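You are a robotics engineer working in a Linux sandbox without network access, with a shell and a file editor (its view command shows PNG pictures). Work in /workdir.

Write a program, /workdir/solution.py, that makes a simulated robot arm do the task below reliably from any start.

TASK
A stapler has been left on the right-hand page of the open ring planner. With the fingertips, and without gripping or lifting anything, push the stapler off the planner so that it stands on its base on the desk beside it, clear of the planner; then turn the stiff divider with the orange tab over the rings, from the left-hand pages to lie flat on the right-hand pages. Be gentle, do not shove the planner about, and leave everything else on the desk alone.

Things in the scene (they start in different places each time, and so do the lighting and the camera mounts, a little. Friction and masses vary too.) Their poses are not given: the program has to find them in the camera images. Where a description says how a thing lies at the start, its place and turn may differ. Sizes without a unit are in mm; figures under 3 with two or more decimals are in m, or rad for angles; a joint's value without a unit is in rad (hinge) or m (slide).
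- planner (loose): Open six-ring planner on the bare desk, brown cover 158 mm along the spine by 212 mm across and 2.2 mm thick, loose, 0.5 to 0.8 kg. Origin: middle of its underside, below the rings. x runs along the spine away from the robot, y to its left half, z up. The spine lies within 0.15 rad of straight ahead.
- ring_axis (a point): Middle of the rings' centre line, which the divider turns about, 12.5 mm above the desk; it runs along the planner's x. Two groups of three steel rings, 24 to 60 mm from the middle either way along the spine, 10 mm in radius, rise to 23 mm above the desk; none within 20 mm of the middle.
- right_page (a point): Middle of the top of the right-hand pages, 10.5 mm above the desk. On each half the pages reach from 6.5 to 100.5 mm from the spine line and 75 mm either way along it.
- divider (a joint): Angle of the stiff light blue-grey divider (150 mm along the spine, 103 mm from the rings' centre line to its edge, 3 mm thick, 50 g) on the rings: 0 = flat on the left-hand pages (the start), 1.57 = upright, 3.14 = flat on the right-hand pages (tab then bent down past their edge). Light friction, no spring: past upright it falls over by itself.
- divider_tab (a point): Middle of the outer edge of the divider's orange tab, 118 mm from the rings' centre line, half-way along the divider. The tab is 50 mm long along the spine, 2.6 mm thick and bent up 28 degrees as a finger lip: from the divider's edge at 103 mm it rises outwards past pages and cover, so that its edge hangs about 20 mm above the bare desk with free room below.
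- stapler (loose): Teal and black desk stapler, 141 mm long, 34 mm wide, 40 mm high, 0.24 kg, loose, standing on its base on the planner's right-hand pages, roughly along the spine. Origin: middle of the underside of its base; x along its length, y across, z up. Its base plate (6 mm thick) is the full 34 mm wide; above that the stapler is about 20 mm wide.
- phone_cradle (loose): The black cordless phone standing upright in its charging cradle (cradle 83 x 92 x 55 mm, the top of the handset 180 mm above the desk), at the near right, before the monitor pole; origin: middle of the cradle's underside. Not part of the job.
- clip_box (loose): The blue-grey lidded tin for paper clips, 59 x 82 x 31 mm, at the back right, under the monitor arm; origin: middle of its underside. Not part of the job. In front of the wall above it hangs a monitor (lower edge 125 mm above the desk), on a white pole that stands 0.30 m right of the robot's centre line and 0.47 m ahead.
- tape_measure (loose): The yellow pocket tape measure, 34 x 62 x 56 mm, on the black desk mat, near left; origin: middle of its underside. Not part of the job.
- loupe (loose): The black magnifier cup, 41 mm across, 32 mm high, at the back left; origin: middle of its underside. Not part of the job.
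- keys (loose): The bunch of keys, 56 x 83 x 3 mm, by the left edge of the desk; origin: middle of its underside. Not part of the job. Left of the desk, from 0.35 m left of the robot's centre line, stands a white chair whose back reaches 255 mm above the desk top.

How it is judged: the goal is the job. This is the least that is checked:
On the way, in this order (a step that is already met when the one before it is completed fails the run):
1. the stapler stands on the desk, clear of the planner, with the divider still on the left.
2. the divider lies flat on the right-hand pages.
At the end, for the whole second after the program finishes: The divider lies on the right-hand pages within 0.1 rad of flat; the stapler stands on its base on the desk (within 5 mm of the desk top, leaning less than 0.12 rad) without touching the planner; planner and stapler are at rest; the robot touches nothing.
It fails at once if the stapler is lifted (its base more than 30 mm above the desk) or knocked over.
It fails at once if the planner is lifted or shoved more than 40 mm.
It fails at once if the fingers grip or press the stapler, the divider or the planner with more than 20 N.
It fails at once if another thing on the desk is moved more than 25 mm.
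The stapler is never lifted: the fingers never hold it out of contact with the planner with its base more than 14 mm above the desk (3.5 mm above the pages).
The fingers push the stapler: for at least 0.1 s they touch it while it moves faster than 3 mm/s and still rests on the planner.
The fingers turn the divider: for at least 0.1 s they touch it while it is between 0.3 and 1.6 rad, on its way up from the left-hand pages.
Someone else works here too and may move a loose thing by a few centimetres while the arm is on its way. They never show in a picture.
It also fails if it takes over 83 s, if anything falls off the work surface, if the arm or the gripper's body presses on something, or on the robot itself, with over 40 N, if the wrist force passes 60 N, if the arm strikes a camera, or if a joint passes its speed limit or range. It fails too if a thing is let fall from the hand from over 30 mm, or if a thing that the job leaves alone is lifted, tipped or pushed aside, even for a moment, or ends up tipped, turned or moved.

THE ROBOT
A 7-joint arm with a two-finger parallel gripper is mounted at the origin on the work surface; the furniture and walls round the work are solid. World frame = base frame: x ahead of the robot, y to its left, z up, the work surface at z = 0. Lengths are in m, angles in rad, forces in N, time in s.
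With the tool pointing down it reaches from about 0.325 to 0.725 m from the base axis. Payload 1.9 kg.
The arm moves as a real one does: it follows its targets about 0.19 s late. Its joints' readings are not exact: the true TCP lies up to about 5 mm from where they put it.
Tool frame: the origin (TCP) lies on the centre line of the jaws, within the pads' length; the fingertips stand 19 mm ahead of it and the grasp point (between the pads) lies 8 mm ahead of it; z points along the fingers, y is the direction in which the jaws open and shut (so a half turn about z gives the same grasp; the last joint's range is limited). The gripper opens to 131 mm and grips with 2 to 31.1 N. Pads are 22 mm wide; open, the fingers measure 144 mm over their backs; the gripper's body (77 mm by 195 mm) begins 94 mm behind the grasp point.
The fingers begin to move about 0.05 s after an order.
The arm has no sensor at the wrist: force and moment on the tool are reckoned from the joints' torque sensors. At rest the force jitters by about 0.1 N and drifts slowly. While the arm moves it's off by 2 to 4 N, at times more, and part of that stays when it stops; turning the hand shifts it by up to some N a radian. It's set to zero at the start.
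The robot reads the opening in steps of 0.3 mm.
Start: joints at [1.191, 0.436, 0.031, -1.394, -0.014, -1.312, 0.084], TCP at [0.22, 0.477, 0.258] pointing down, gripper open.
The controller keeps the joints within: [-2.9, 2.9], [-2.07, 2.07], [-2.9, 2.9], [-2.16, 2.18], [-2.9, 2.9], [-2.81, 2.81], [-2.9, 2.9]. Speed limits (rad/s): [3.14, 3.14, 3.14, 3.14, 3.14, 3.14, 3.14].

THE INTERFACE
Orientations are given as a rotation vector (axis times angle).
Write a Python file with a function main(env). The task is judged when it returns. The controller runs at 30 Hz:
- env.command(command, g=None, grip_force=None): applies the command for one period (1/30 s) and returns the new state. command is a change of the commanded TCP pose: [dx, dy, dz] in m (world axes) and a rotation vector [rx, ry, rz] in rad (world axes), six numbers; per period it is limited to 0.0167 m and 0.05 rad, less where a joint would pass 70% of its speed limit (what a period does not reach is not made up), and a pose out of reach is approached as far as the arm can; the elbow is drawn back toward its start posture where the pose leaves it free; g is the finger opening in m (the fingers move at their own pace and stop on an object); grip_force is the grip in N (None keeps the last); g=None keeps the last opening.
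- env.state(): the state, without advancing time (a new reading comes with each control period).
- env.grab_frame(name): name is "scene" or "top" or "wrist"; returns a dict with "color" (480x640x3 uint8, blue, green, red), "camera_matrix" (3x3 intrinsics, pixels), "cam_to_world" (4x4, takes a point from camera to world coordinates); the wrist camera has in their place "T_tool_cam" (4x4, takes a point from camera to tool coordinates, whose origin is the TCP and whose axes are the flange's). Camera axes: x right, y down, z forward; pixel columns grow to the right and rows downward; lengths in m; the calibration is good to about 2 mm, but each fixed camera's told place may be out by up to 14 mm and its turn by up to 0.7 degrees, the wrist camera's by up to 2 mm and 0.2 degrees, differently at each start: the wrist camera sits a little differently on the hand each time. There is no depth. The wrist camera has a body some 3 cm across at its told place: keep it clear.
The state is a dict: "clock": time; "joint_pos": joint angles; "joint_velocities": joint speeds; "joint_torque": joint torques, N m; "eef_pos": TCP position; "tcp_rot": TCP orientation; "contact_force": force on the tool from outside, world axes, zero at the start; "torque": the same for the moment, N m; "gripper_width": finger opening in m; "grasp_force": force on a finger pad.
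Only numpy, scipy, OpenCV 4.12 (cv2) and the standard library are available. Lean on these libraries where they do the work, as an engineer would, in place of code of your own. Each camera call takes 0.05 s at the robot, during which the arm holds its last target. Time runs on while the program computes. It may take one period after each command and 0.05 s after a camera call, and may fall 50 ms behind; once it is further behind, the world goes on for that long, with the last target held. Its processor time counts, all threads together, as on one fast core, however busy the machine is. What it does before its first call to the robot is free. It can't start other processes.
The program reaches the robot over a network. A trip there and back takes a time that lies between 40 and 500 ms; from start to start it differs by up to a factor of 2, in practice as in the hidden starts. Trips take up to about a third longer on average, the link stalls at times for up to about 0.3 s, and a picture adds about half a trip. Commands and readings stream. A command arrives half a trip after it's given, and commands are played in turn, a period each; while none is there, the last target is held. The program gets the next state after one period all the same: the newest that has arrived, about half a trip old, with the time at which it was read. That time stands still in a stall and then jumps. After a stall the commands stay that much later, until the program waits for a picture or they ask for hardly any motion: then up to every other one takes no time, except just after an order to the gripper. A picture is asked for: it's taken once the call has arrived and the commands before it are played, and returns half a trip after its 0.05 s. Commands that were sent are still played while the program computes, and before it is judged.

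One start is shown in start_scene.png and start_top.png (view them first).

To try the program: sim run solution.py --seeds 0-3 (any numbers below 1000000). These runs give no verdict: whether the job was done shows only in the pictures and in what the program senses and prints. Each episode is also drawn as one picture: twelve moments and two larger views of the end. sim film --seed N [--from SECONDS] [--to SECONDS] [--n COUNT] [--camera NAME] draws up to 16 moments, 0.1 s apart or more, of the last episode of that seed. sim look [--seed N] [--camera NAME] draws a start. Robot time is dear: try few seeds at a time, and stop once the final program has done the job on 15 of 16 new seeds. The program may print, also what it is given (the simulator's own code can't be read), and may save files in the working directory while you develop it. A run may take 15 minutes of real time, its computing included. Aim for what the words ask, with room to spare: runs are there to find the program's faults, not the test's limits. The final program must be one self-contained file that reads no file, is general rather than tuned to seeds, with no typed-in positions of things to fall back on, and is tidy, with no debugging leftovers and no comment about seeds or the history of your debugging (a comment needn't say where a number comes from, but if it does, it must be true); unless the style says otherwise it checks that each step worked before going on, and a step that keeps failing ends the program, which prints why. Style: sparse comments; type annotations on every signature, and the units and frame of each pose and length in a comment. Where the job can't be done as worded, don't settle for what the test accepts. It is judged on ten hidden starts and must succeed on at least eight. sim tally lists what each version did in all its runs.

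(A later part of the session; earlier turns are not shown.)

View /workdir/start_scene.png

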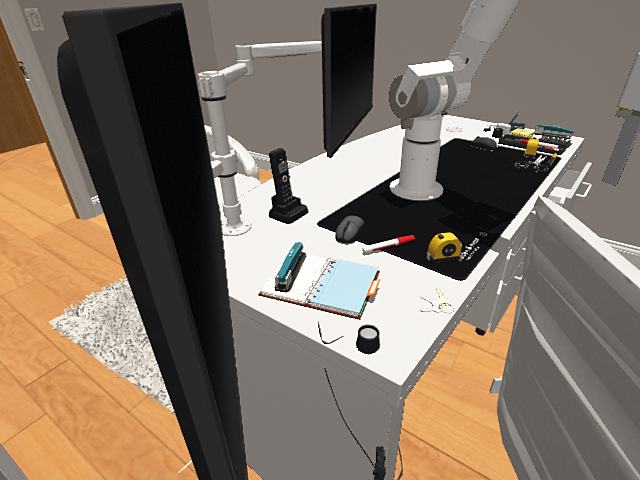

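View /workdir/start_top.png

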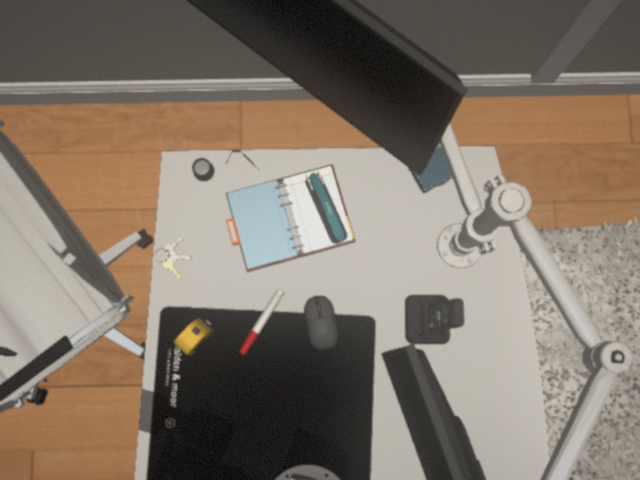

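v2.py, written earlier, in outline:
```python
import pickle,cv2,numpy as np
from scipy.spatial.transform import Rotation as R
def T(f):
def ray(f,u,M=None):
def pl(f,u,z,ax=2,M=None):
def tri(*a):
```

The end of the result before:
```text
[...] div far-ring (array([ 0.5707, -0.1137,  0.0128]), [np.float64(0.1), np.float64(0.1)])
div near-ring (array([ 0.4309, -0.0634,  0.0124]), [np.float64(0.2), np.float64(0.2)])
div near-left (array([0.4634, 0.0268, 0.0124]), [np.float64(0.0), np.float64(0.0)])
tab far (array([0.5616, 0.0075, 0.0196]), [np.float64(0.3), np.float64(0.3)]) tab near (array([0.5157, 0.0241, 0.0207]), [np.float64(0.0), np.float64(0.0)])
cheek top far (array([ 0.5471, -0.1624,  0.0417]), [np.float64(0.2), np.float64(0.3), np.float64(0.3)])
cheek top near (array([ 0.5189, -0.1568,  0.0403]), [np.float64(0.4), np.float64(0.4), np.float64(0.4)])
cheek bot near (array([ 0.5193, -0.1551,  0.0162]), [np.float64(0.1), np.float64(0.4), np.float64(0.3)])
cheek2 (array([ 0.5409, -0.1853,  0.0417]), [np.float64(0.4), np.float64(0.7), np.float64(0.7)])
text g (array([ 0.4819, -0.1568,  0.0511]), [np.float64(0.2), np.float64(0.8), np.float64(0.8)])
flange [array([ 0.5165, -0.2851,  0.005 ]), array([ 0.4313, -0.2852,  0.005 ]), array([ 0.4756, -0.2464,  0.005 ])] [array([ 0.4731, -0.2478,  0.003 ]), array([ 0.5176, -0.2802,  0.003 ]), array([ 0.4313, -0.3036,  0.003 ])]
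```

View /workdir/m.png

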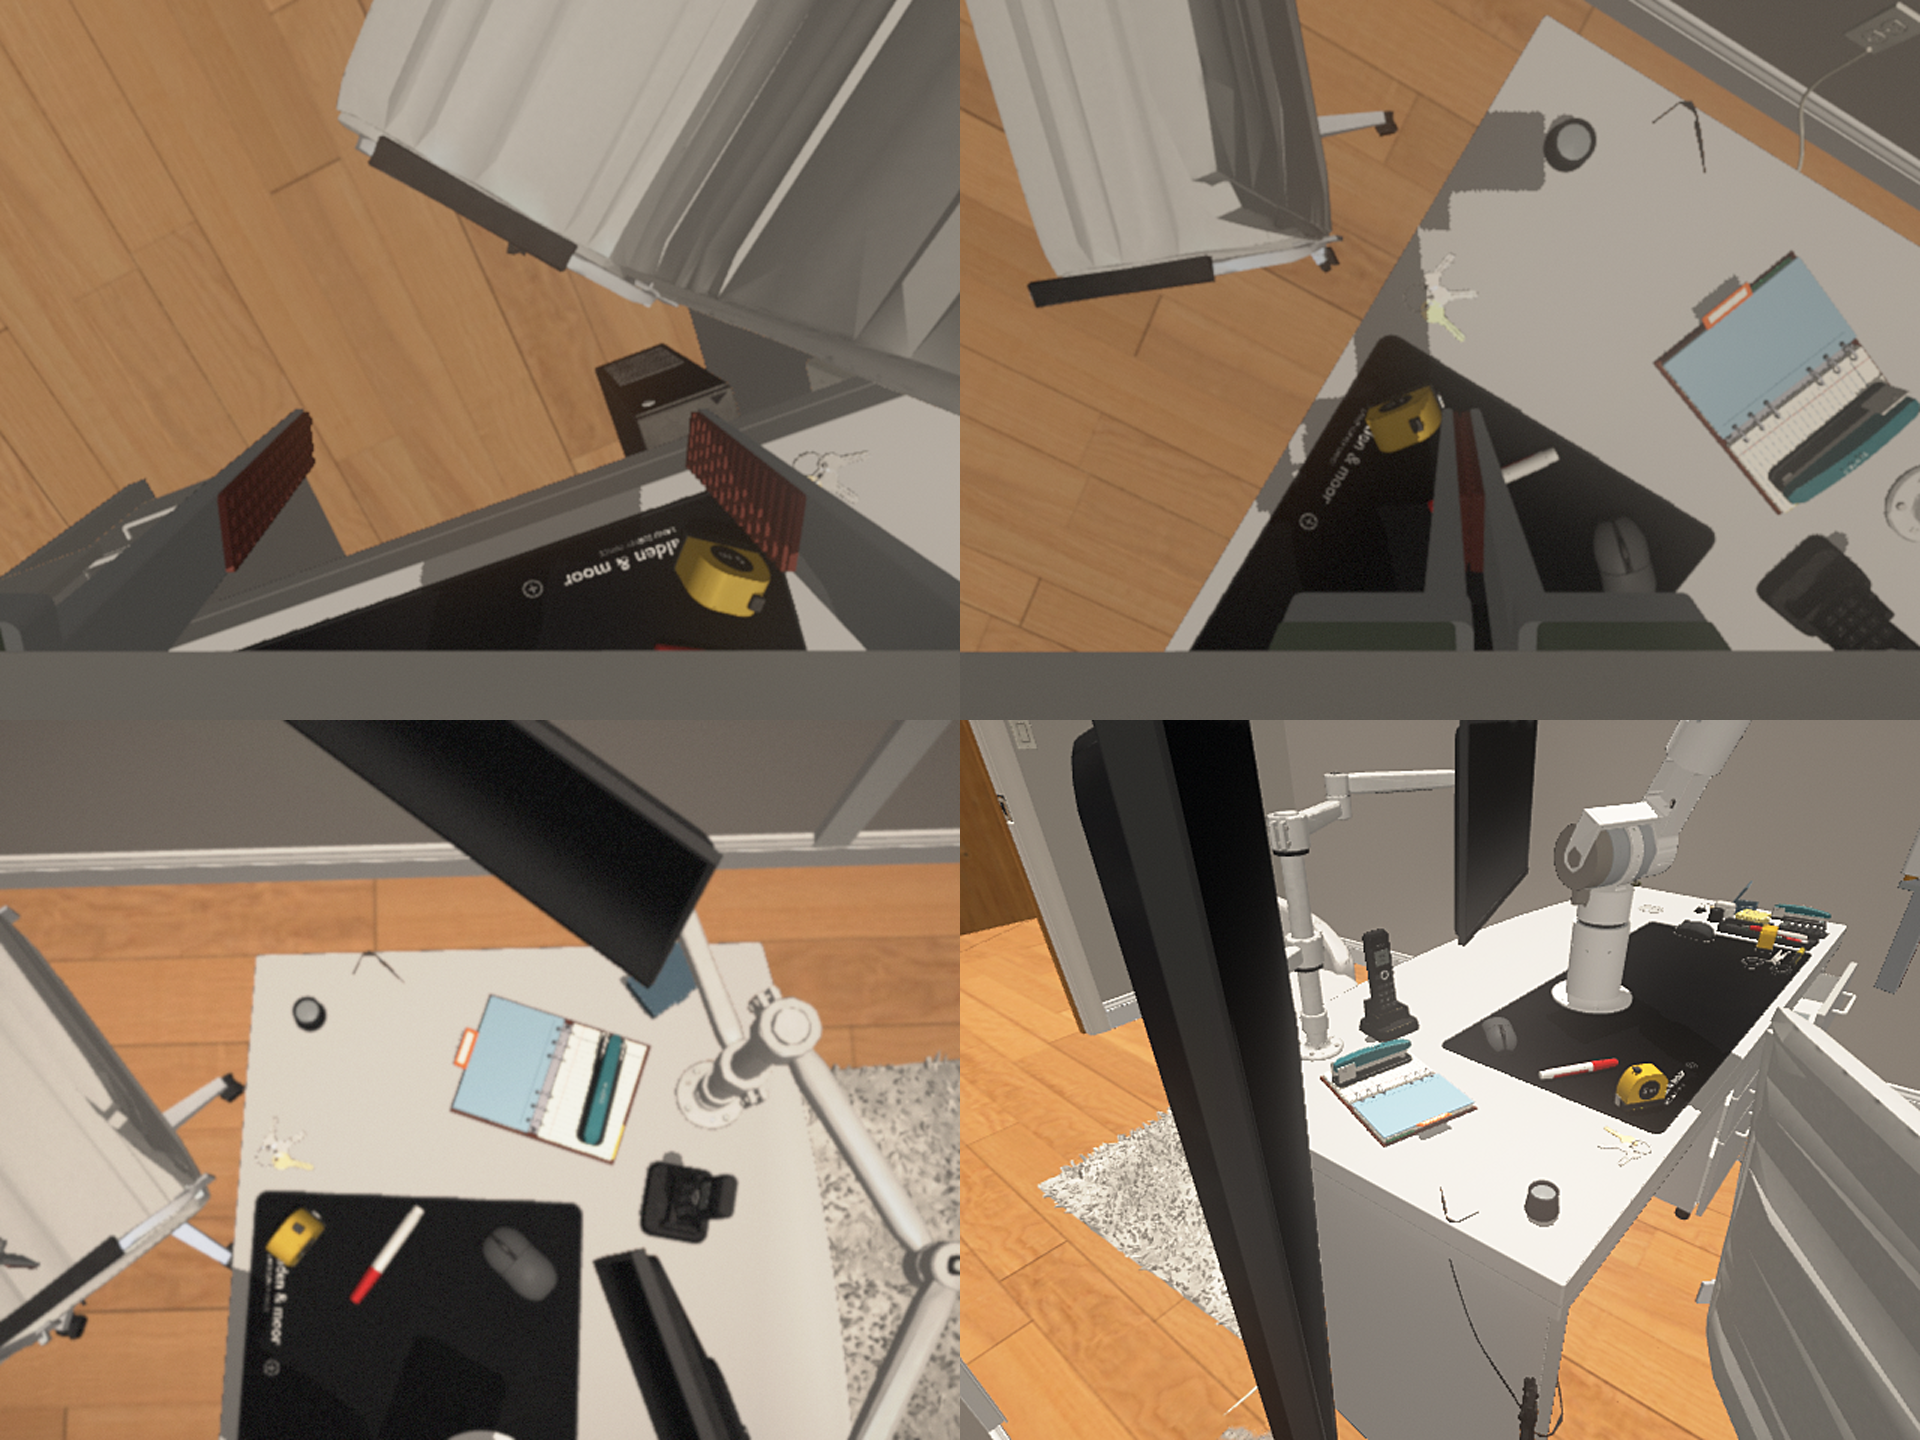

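```bash
cd /workdir; cat > v3.py <<'E'
from v2 import *
W1=lambda x,y:(w[1],((x-960)/1.5,y/1.5))
TP=lambda x,y:(tp[0],(x/1.5,(y-720)/1.5))
SC=lambda x,y:(sc[0],((x-960)/1.5,(y-720)/1.5))
print('chair corner',tri(W1(1338,240),TP(212,1178),SC(1782,1012)))
p=tri(W1(1338,240),TP(212,1178),SC(1782,1012))[0]
print('far', pl(*TP(8,912),p[2]), pl(*W1(1277,0),p[2]),pl(*SC(1919,1082),p[2]))
print('mon1',pl(*TP(653,985),.125),pl(*TP(285,720),.125),'top corner',[pl(*TP(712,862),z) for z in (.4,.45,.5)])
print('mon1 w',pl(w[4],(526,58),.125),pl(w[4],(467,3),.125),pl(w[6],(0,152),.125),pl(w[6],(128,54),.125))
print('mon2',tri(TP(595,1262),SC(1462,945)),tri(TP(643,1250),SC(1458,728)))
print('pole top',tri(TP(790,1027),SC(1288,815)))
print('desk', pl(*W1(1548,16),0), pl(*TP(256,956),0),pl(*TP(762,943),0),'mat',pl(*W1(1712,540),0),pl(*W1(1388,338),0))
print('phone top',pl(*TP(735,1195),.18))
# arm lengths
from scipy.optimize import least_squares
Q=np.array([l['joint_pos'] for l in log[::10]]);Pp=np.array([l['eef_pos'] for l in log[::10]]);Rr=R.from_rotvec([l['tcp_rot'] for l in log[::10]])
Z=Rr.apply([0,0,1])
import itertools
for sg in itertools.product([1,-1],repeat=3):
  def f(a):
    r1=R.from_euler('ZY',Q[:,:2]);r2=r1*R.from_euler('ZY',Q[:,2:4]*[sg[0],sg[1]])
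    return (np.array([0,0,a[0]])+r1.apply([a[4],0,a[1]])+r2.apply([a[5],0,a[2]])+Z*a[3]-Pp).ravel()
  s=least_squares(f,[.3,.3,.3,.3,0,0]);print(sg,s.x,np.abs(s.fun).max())
E
python3 v3.py
```

```text
chair corner (array([0.3925, 0.3199, 0.2025]), [np.float64(41.8), np.float64(47.8), np.float64(47.6)])
far [0.6547 0.5125 0.2025] [0.5219 0.3871 0.2025] [0.4266 0.4913 0.2025]
mon1 [ 0.58  -0.198  0.125] [0.916  0.2282 0.125 ] top corner [array([ 0.6195, -0.2129,  0.4   ]), array([ 0.6  , -0.202,  0.45 ]), array([ 0.5805, -0.191 ,  0.5   ])]
mon1 w [ 0.5781 -0.1968  0.125 ] [ 0.6099 -0.1382  0.125 ] [ 0.6446 -0.1176  0.125 ] [ 0.5985 -0.1686  0.125 ]
mon2 (array([ 0.2707, -0.1228,  0.1539]), [np.float64(5.5), np.float64(5.5)]) (array([ 0.2757, -0.1317,  0.4661]), [np.float64(5.6), np.float64(5.6)])
pole top (array([ 0.4737, -0.2834,  0.3657]), [np.float64(0.5), np.float64(0.5)])
desk [0.6656 0.271  0.    ] [0.6614 0.2849 0.    ] [ 0.6659 -0.3582  0.    ] mat [ 0.3331 -0.1254  0.    ] [0.3604 0.263  0.    ]
phone top [ 0.3347 -0.2659  0.18  ]
(1, 1, 1) [ 0.3795  0.5281 -0.0063  0.6272  0.2333  0.0994] 0.12612799850932638
(1, 1, -1) [ 0.3795  0.5281 -0.0063  0.6272  0.2333  0.0994] 0.12612799850932638
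(1, -1, 1) [ 0.3062  0.4678  0.4278  0.3533 -0.0969  0.0327] 0.04167772127528918
(1, -1, -1) [ 0.3062  0.4678  0.4278  0.3533 -0.0969  0.0327] 0.04167772127528918
(-1, 1, 1) [0.343  0.3482 0.4139 0.3779 0.7207 0.0798] 0.043809797485120705
(-1, 1, -1) [0.343  0.3482 0.4139 0.3779 0.7207 0.0798] 0.043809797485120705
(-1, -1, 1) [0.3841 0.8059 0.0112 0.658  0.2171 0.159 ] 0.11617265682174983
(-1, -1, -1) [0.3841 0.8059 0.0112 0.658  0.2171 0.159 ] 0.11617265682174983
```

```bash
cd /workdir; cat > v3.py <<'E'
from v2 import *
W1=lambda x,y:(w[1],((x-960)/1.5,y/1.5))
W0=lambda x,y:(w[0],((x)/1.5,y/1.5))
TP=lambda x,y:(tp[0],(x/1.5,(y-720)/1.5))
SC=lambda x,y:(sc[0],((x-960)/1.5,(y-720)/1.5))
print(tri(W1(1338,240),TP(212,1178)), tri(W1(1338,240),W0(652,290)))
print(tri(W1(1213,268),TP(120,1245),W0(572,255)))
for z in (0,.1,.2,.255): print(z,'sc',pl(*SC(1782,1012),z),pl(*SC(1919,1082),z),'tp',pl(*TP(195,1175),z),pl(*TP(8,912),z),pl(*TP(150,1130),z),'w1',pl(*W1(1325,230),z),pl(*W1(1277,0),z),pl(*W1(1215,175),z))
E
python3 v3.py
```

```text
(array([ 0.4012,  0.3831, -0.209 ]), [np.float64(4.3), np.float64(4.3)]) (array([ 0.4015,  0.3879, -0.2528]), [np.float64(2.0), np.float64(2.0)])
(array([ 0.3095,  0.4832, -0.1303]), [np.float64(4.6), np.float64(6.7), np.float64(3.3)])
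0 sc [-0.1377  0.33    0.    ] [0.0012 0.5497 0.    ] tp [0.3836 0.355  0.    ] [0.7262 0.6049 0.    ] [0.4405 0.4124 0.    ] w1 [0.4207 0.3582 0.    ] [0.568  0.4742 0.    ] [0.4167 0.4641 0.    ]
0.1 sc [0.1003 0.3454 0.1   ] [0.2113 0.5209 0.1   ] tp [0.3739 0.328  0.1   ] [0.6909 0.5593 0.1   ] [0.4265 0.3811 0.1   ] w1 [0.4276 0.3386 0.1   ] [0.5452 0.4312 0.1   ] [0.4244 0.4231 0.1   ]
0.2 sc [0.3383 0.3607 0.2   ] [0.4214 0.492  0.2   ] tp [0.3641 0.301  0.2   ] [0.6556 0.5137 0.2   ] [0.4125 0.3499 0.2   ] w1 [0.4345 0.3189 0.2   ] [0.5224 0.3881 0.2   ] [0.4321 0.3821 0.2   ]
0.255 sc [0.4692 0.3692 0.255 ] [0.5369 0.4762 0.255 ] tp [0.3588 0.2862 0.255 ] [0.6362 0.4886 0.255 ] [0.4048 0.3327 0.255 ] w1 [0.4383 0.308  0.255 ] [0.5099 0.3645 0.255 ] [0.4363 0.3595 0.255 ]
```

```bash
cd /workdir; mkdir -p L; for i in 0 1 2 3; do cp pics/look_$((i+1)).png L/$i.png; done; for s in $(seq 4 27); do cp pics/look_$((s+3)).png L/$s.png; done; time for s in $(seq 28 99); do f=$(sim look --seed $s --camera top | cut -d' ' -f2); cp $f L/$s.png; done; python3 -c "
import cv2,numpy as np
for n,a in (('m',28),('m2',64)):
  im=[cv2.imread(f'L/{i}.png')[125:355,190:520] for i in range(a,a+36)]
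  for k,i in enumerate(im): cv2.putText(i,str(k+a),(5,20),0,.7,(0,0,255),2)
  cv2.imwrite(n+'.png',np.vstack([np.hstack(im[i:i+6]) for i in range(0,36,6)]))"
```

View /workdir/m.png

View /workdir/m2.png

```text

real	2m51.330s
user	0m1.892s
sys	0m0.504s
```

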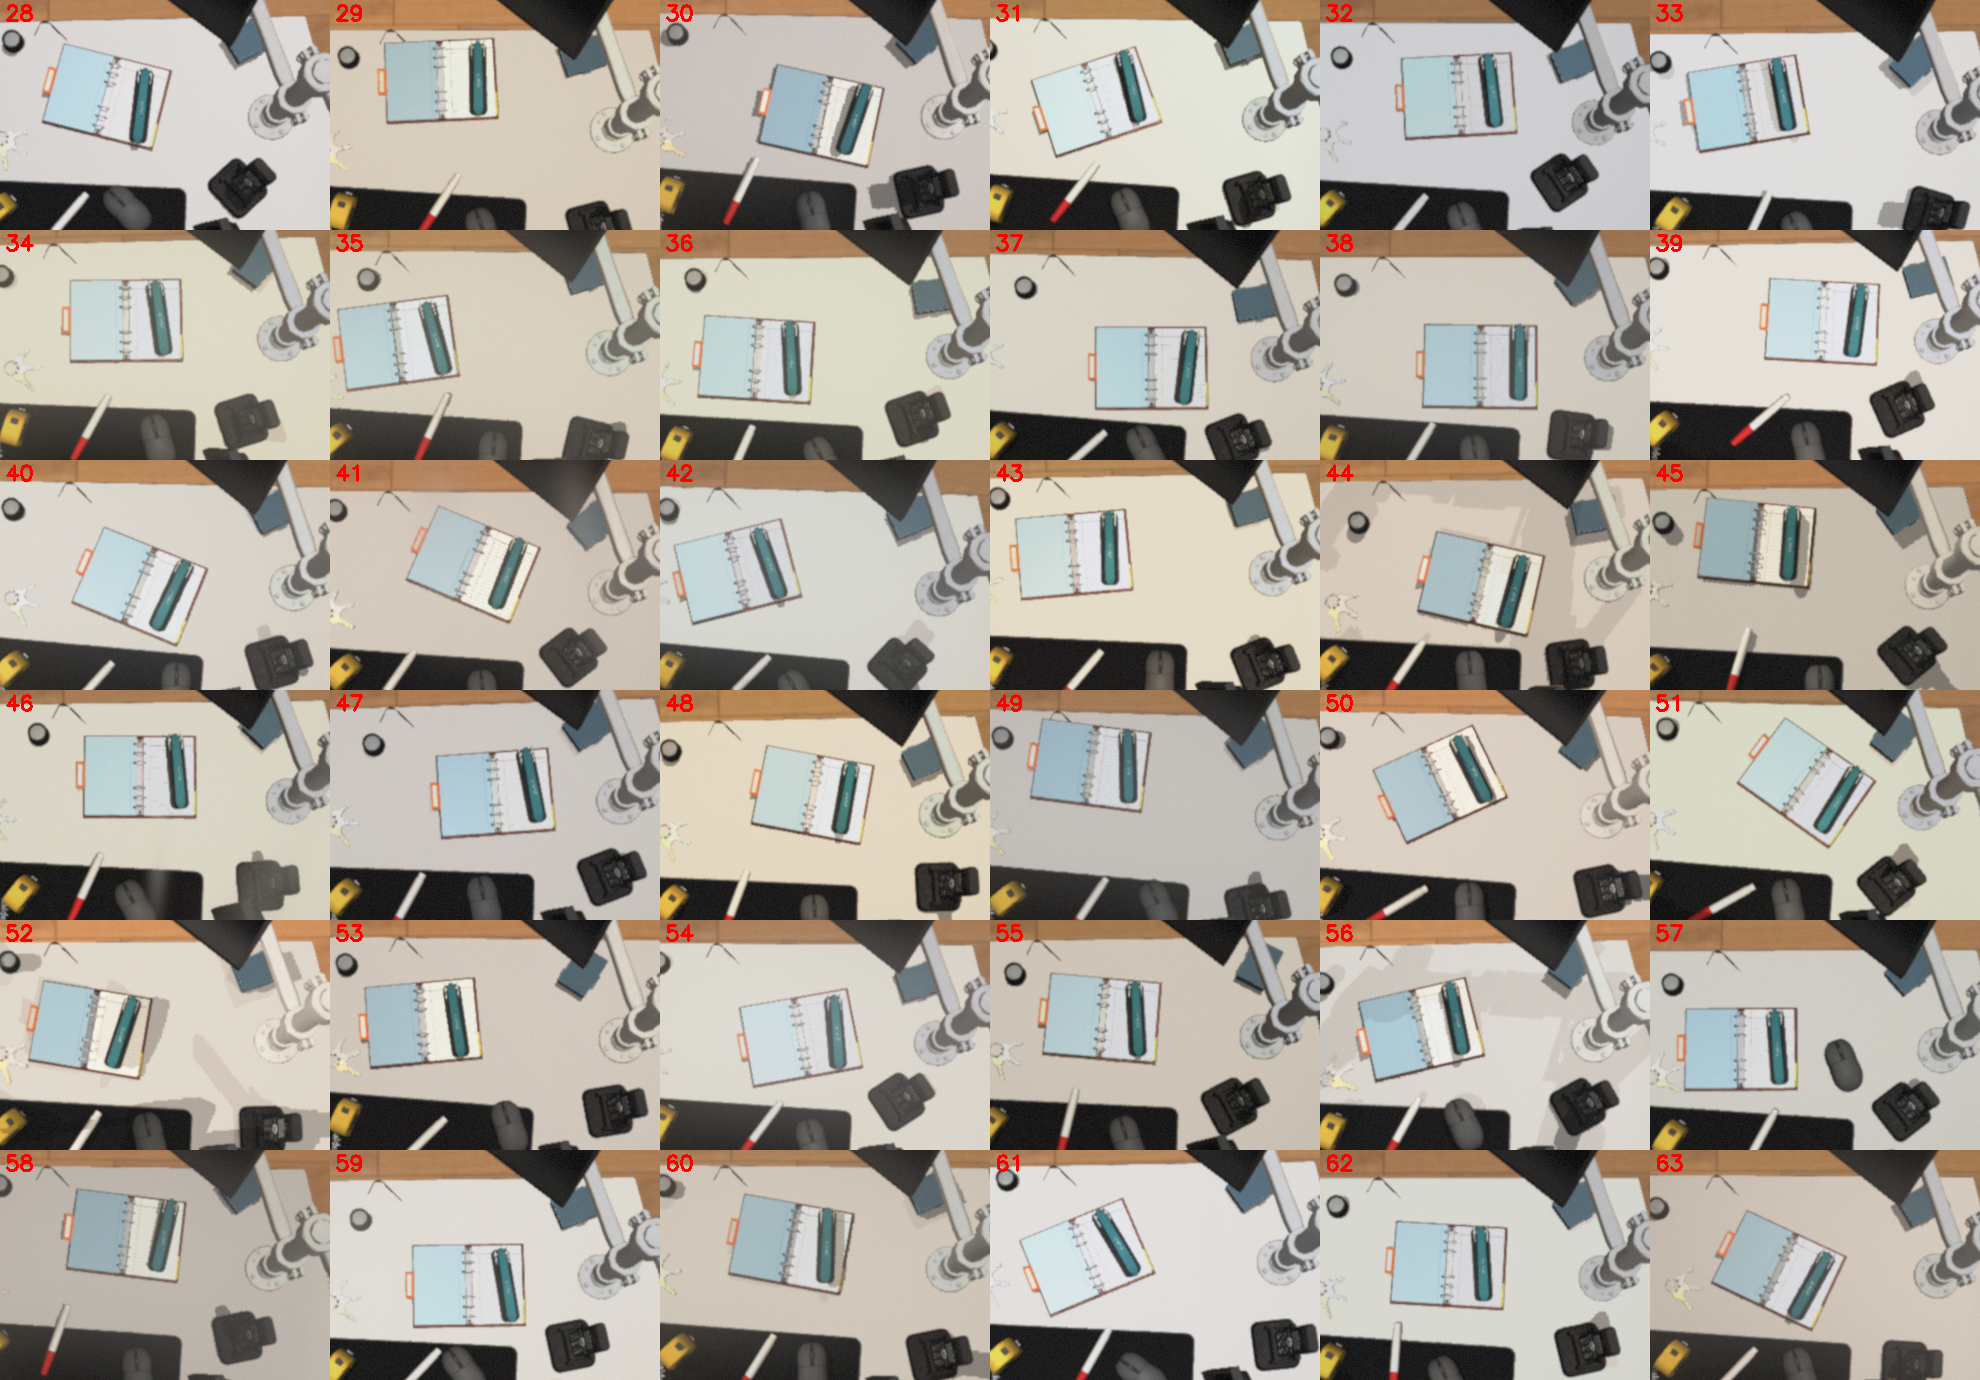

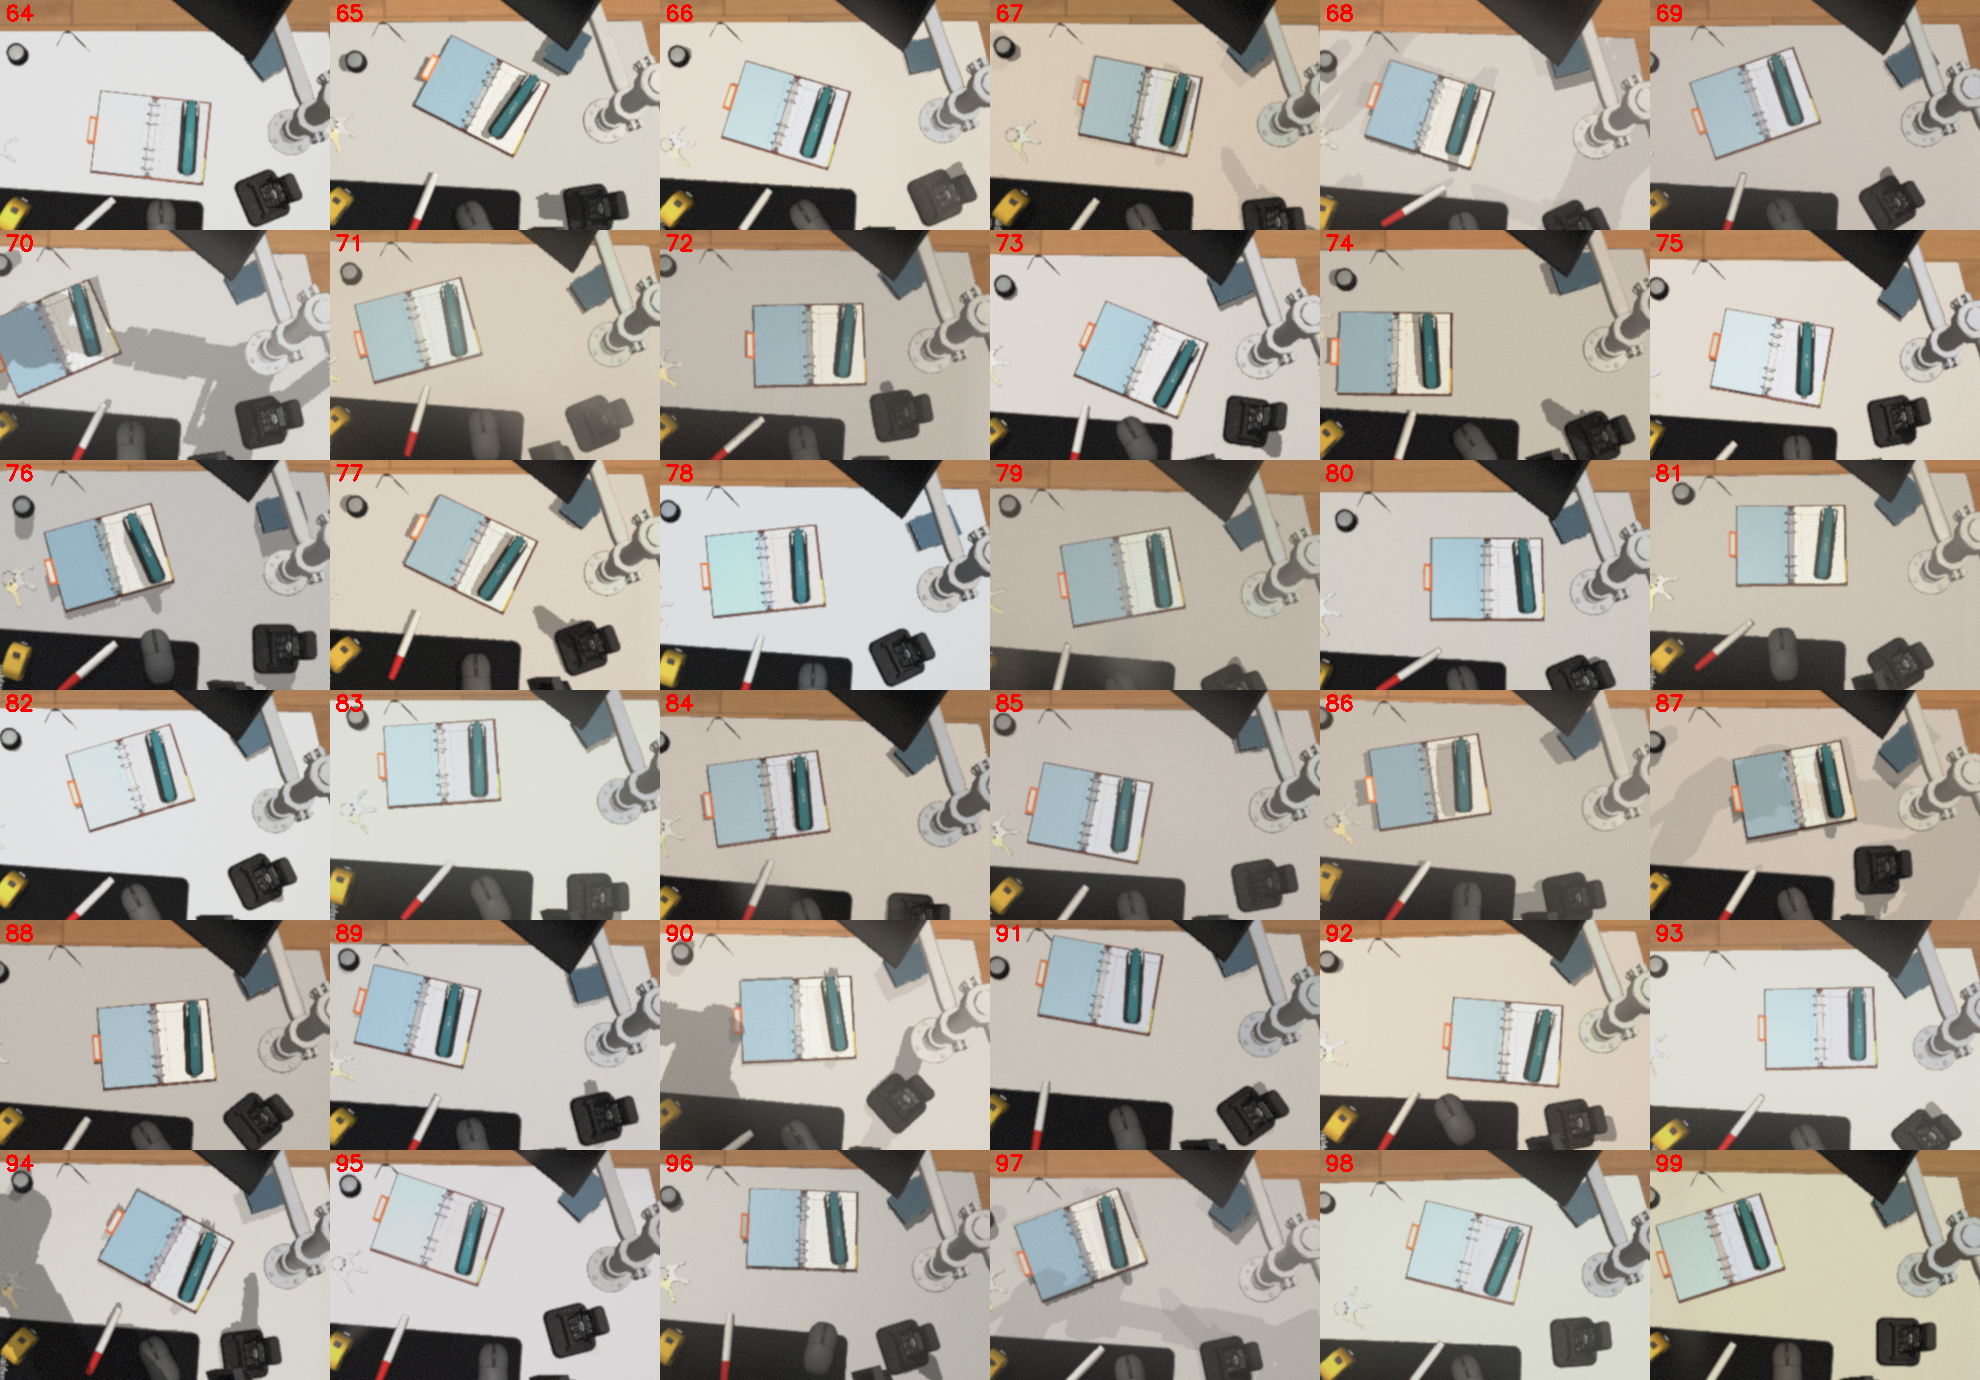

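```bash
cd /workdir; cat > v4.py <<'E'
from v2 import *
a=np.array([0.5471,-0.1624]);b=np.array([0.5409,-0.1853]);c=np.array([0.5189,-0.1568])
n=(a-b)/np.linalg.norm(a-b);print(np.linalg.norm(a-b),np.arctan2(-n[0],n[1]))
yaw=-0.225
ex=np.array([np.cos(yaw),np.sin(yaw),0]);ey=np.array([-np.sin(yaw),np.cos(yaw),0]);ez=np.array([0,0,1.])
o=np.r_[(a+b)/2,0.0105]-ex*0.066
print(o)
def rect(f,o,u,v,U,V,s=6000):
    A=np.eye(4)[:,:3].copy();A[:]=0;A[:3,0]=u/s;A[:3,1]=-v/s;A[:3,2]=o-u*U[0]+v*V[1];A[3,2]=1
    H=f['camera_matrix']@np.linalg.inv(T(f))[:3]@A
    im=cv2.warpPerspective(f['color'],H,(int((U[0]+U[1])*s),int((V[0]+V[1])*s)),flags=cv2.WARP_INVERSE_MAP|cv2.INTER_CUBIC)
    im=cv2.convertScaleAbs(im,alpha=2.0)
    for x in np.arange(-.07,.071,.01):
        for y in np.arange(-.03,.051,.01): cv2.circle(im,(int((x+U[0])*s+.5),int((V[1]-y)*s+.5)),3 if abs(y)<1e-6 or abs(x)<1e-6 else 1,(0,0,255),-1)
    return im
L=[rect(w[i],o+ey*.010,ex,ez,(.08,.08),(.015,.055)) for i in (4,6,1)]
M=[rect(w[i],o+ez*h,ex,ey,(.08,.08),(.035,.035)) for i,h in ((6,.0),(6,.037),(3,.037))]
cv2.imwrite('m.png',np.hstack([np.vstack(L),np.vstack(M)]))
from scipy.optimize import least_squares
Q=np.array([l['joint_pos'] for l in log[::10]]);Pp=np.array([l['eef_pos'] for l in log[::10]]);Rr=R.from_rotvec([l['tcp_rot'] for l in log[::10]])
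Z=Rr.apply([0,0,1])
r1=R.from_euler('ZY',Q[:,:2]);r2=r1*R.from_euler('ZY',Q[:,2:4]*[1,-1]);r15=r1*R.from_euler('Z',Q[:,2:3]);r3=r2*R.from_euler('Z',Q[:,4:5]);r0=R.from_euler('Z',Q[:,:1])
def f(a): return (np.array([0,0,a[0]])+r15.apply([a[4],a[6],a[1]])+r2.apply([a[5],a[7],a[2]])+Z*a[3]+r0.apply([a[8],a[9],0])+r3.apply([a[10],a[11],0])-Pp).ravel()
s=least_squares(f,[.3,.3,.3,.3]+[0]*8);print(s.x,np.abs(s.fun).max())
E
python3 v4.py
```

View /workdir/m.png

```text
0.02372445995170385 -0.2644036224205994
[ 0.4797 -0.1591  0.0105]
[ 0.2818  0.4262  0.3527  0.3196  0.     -0.     -0.0523 -0.0222 -0.
  0.0831  0.     -0.0467] 1.398742233149619e-10
```

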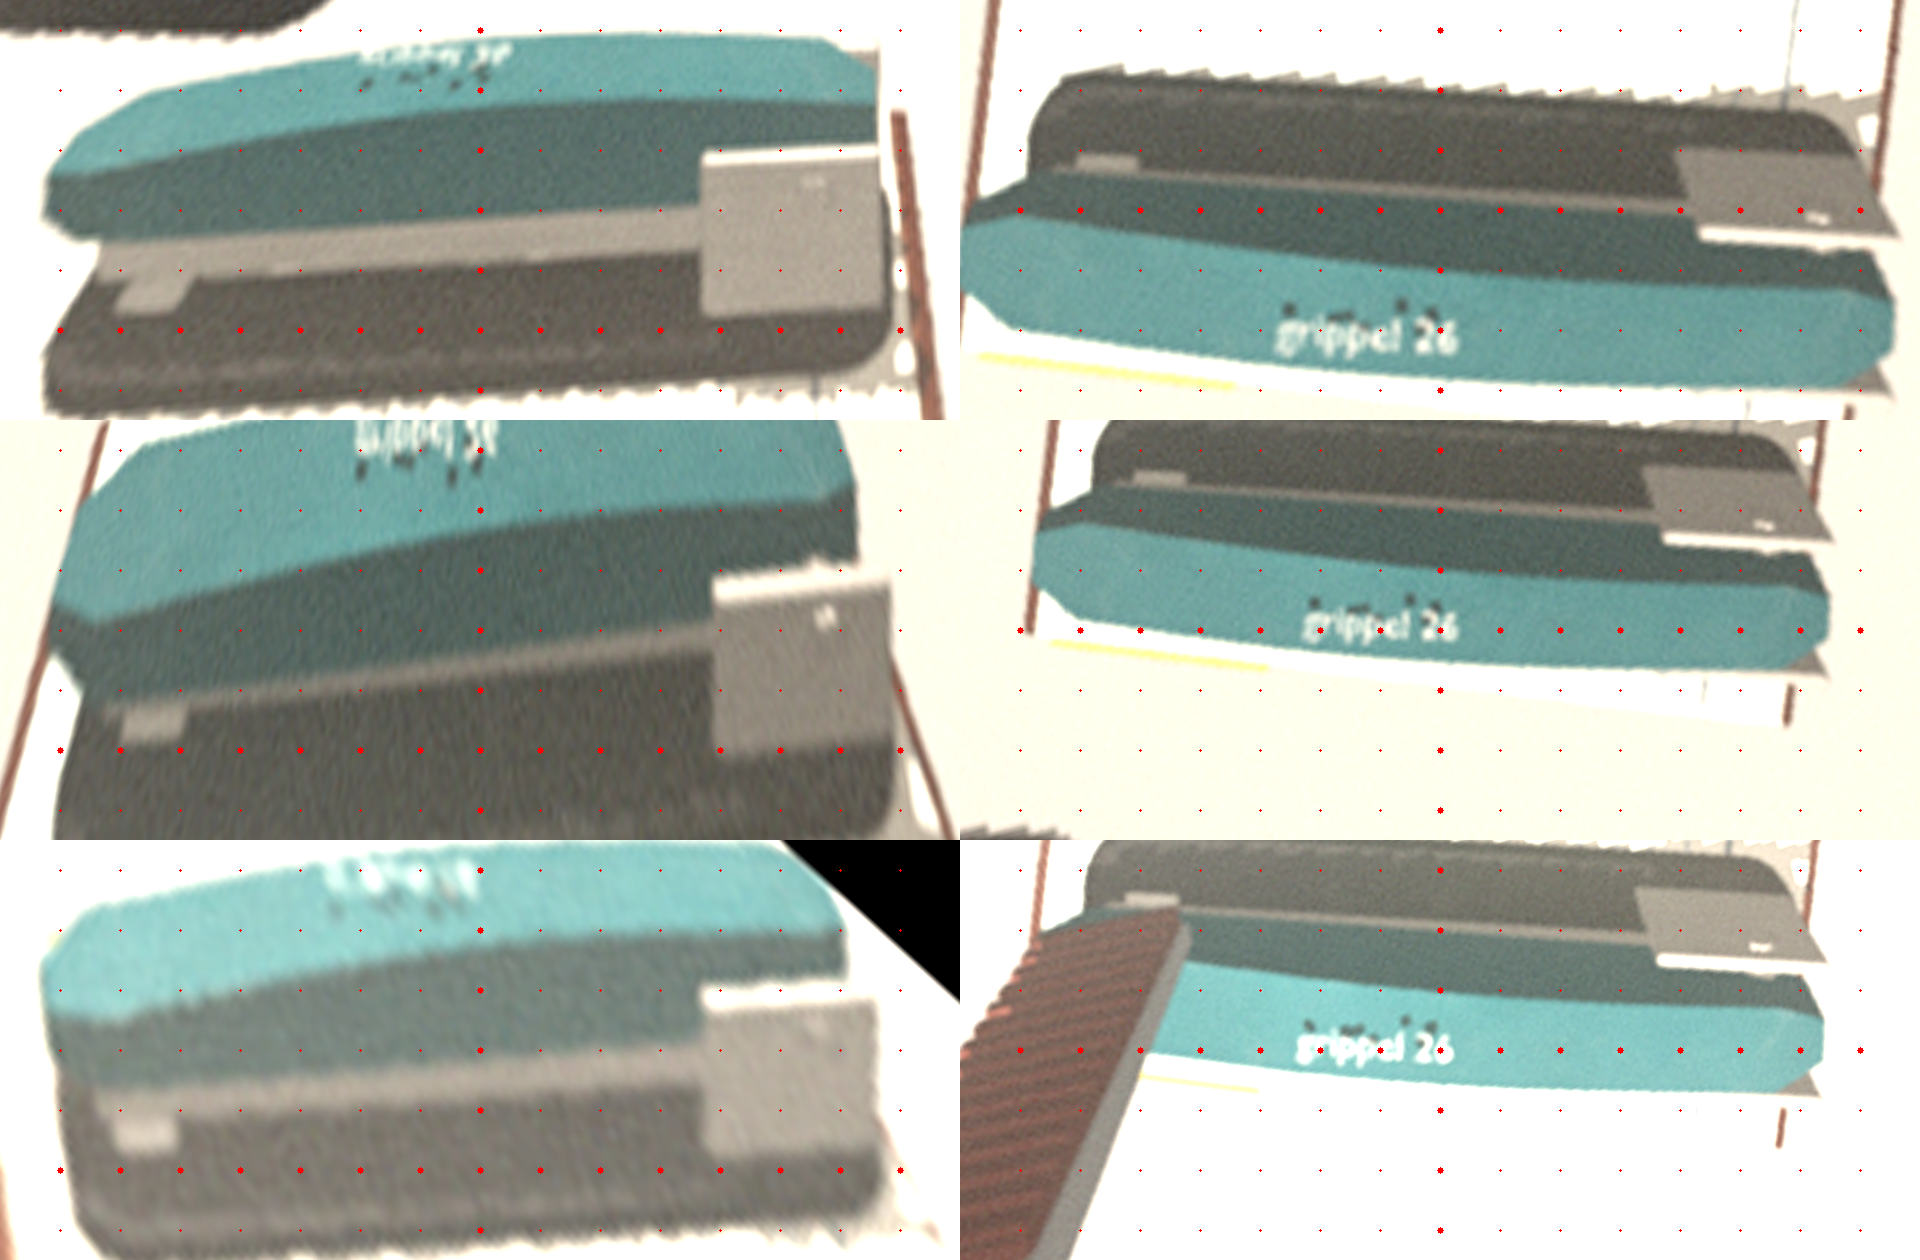

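```bash
cd /workdir; sed -i 's/yaw=-0.225/yaw=-0.278/; s/-ex\*0.066/-ex*0.0675/' v4.py; sed -i 's/(6,.0),(6,.037),(3,.037)/(6,.003),(6,.039),(2,.039)/' v4.py; python3 v4.py
```

View /workdir/m.png

```text
0.02372445995170385 -0.2644036224205994
[ 0.4791 -0.1553  0.0105]
[ 0.2818  0.4262  0.3527  0.3196  0.     -0.     -0.0523 -0.0222 -0.
  0.0831  0.     -0.0467] 1.398742233149619e-10
```

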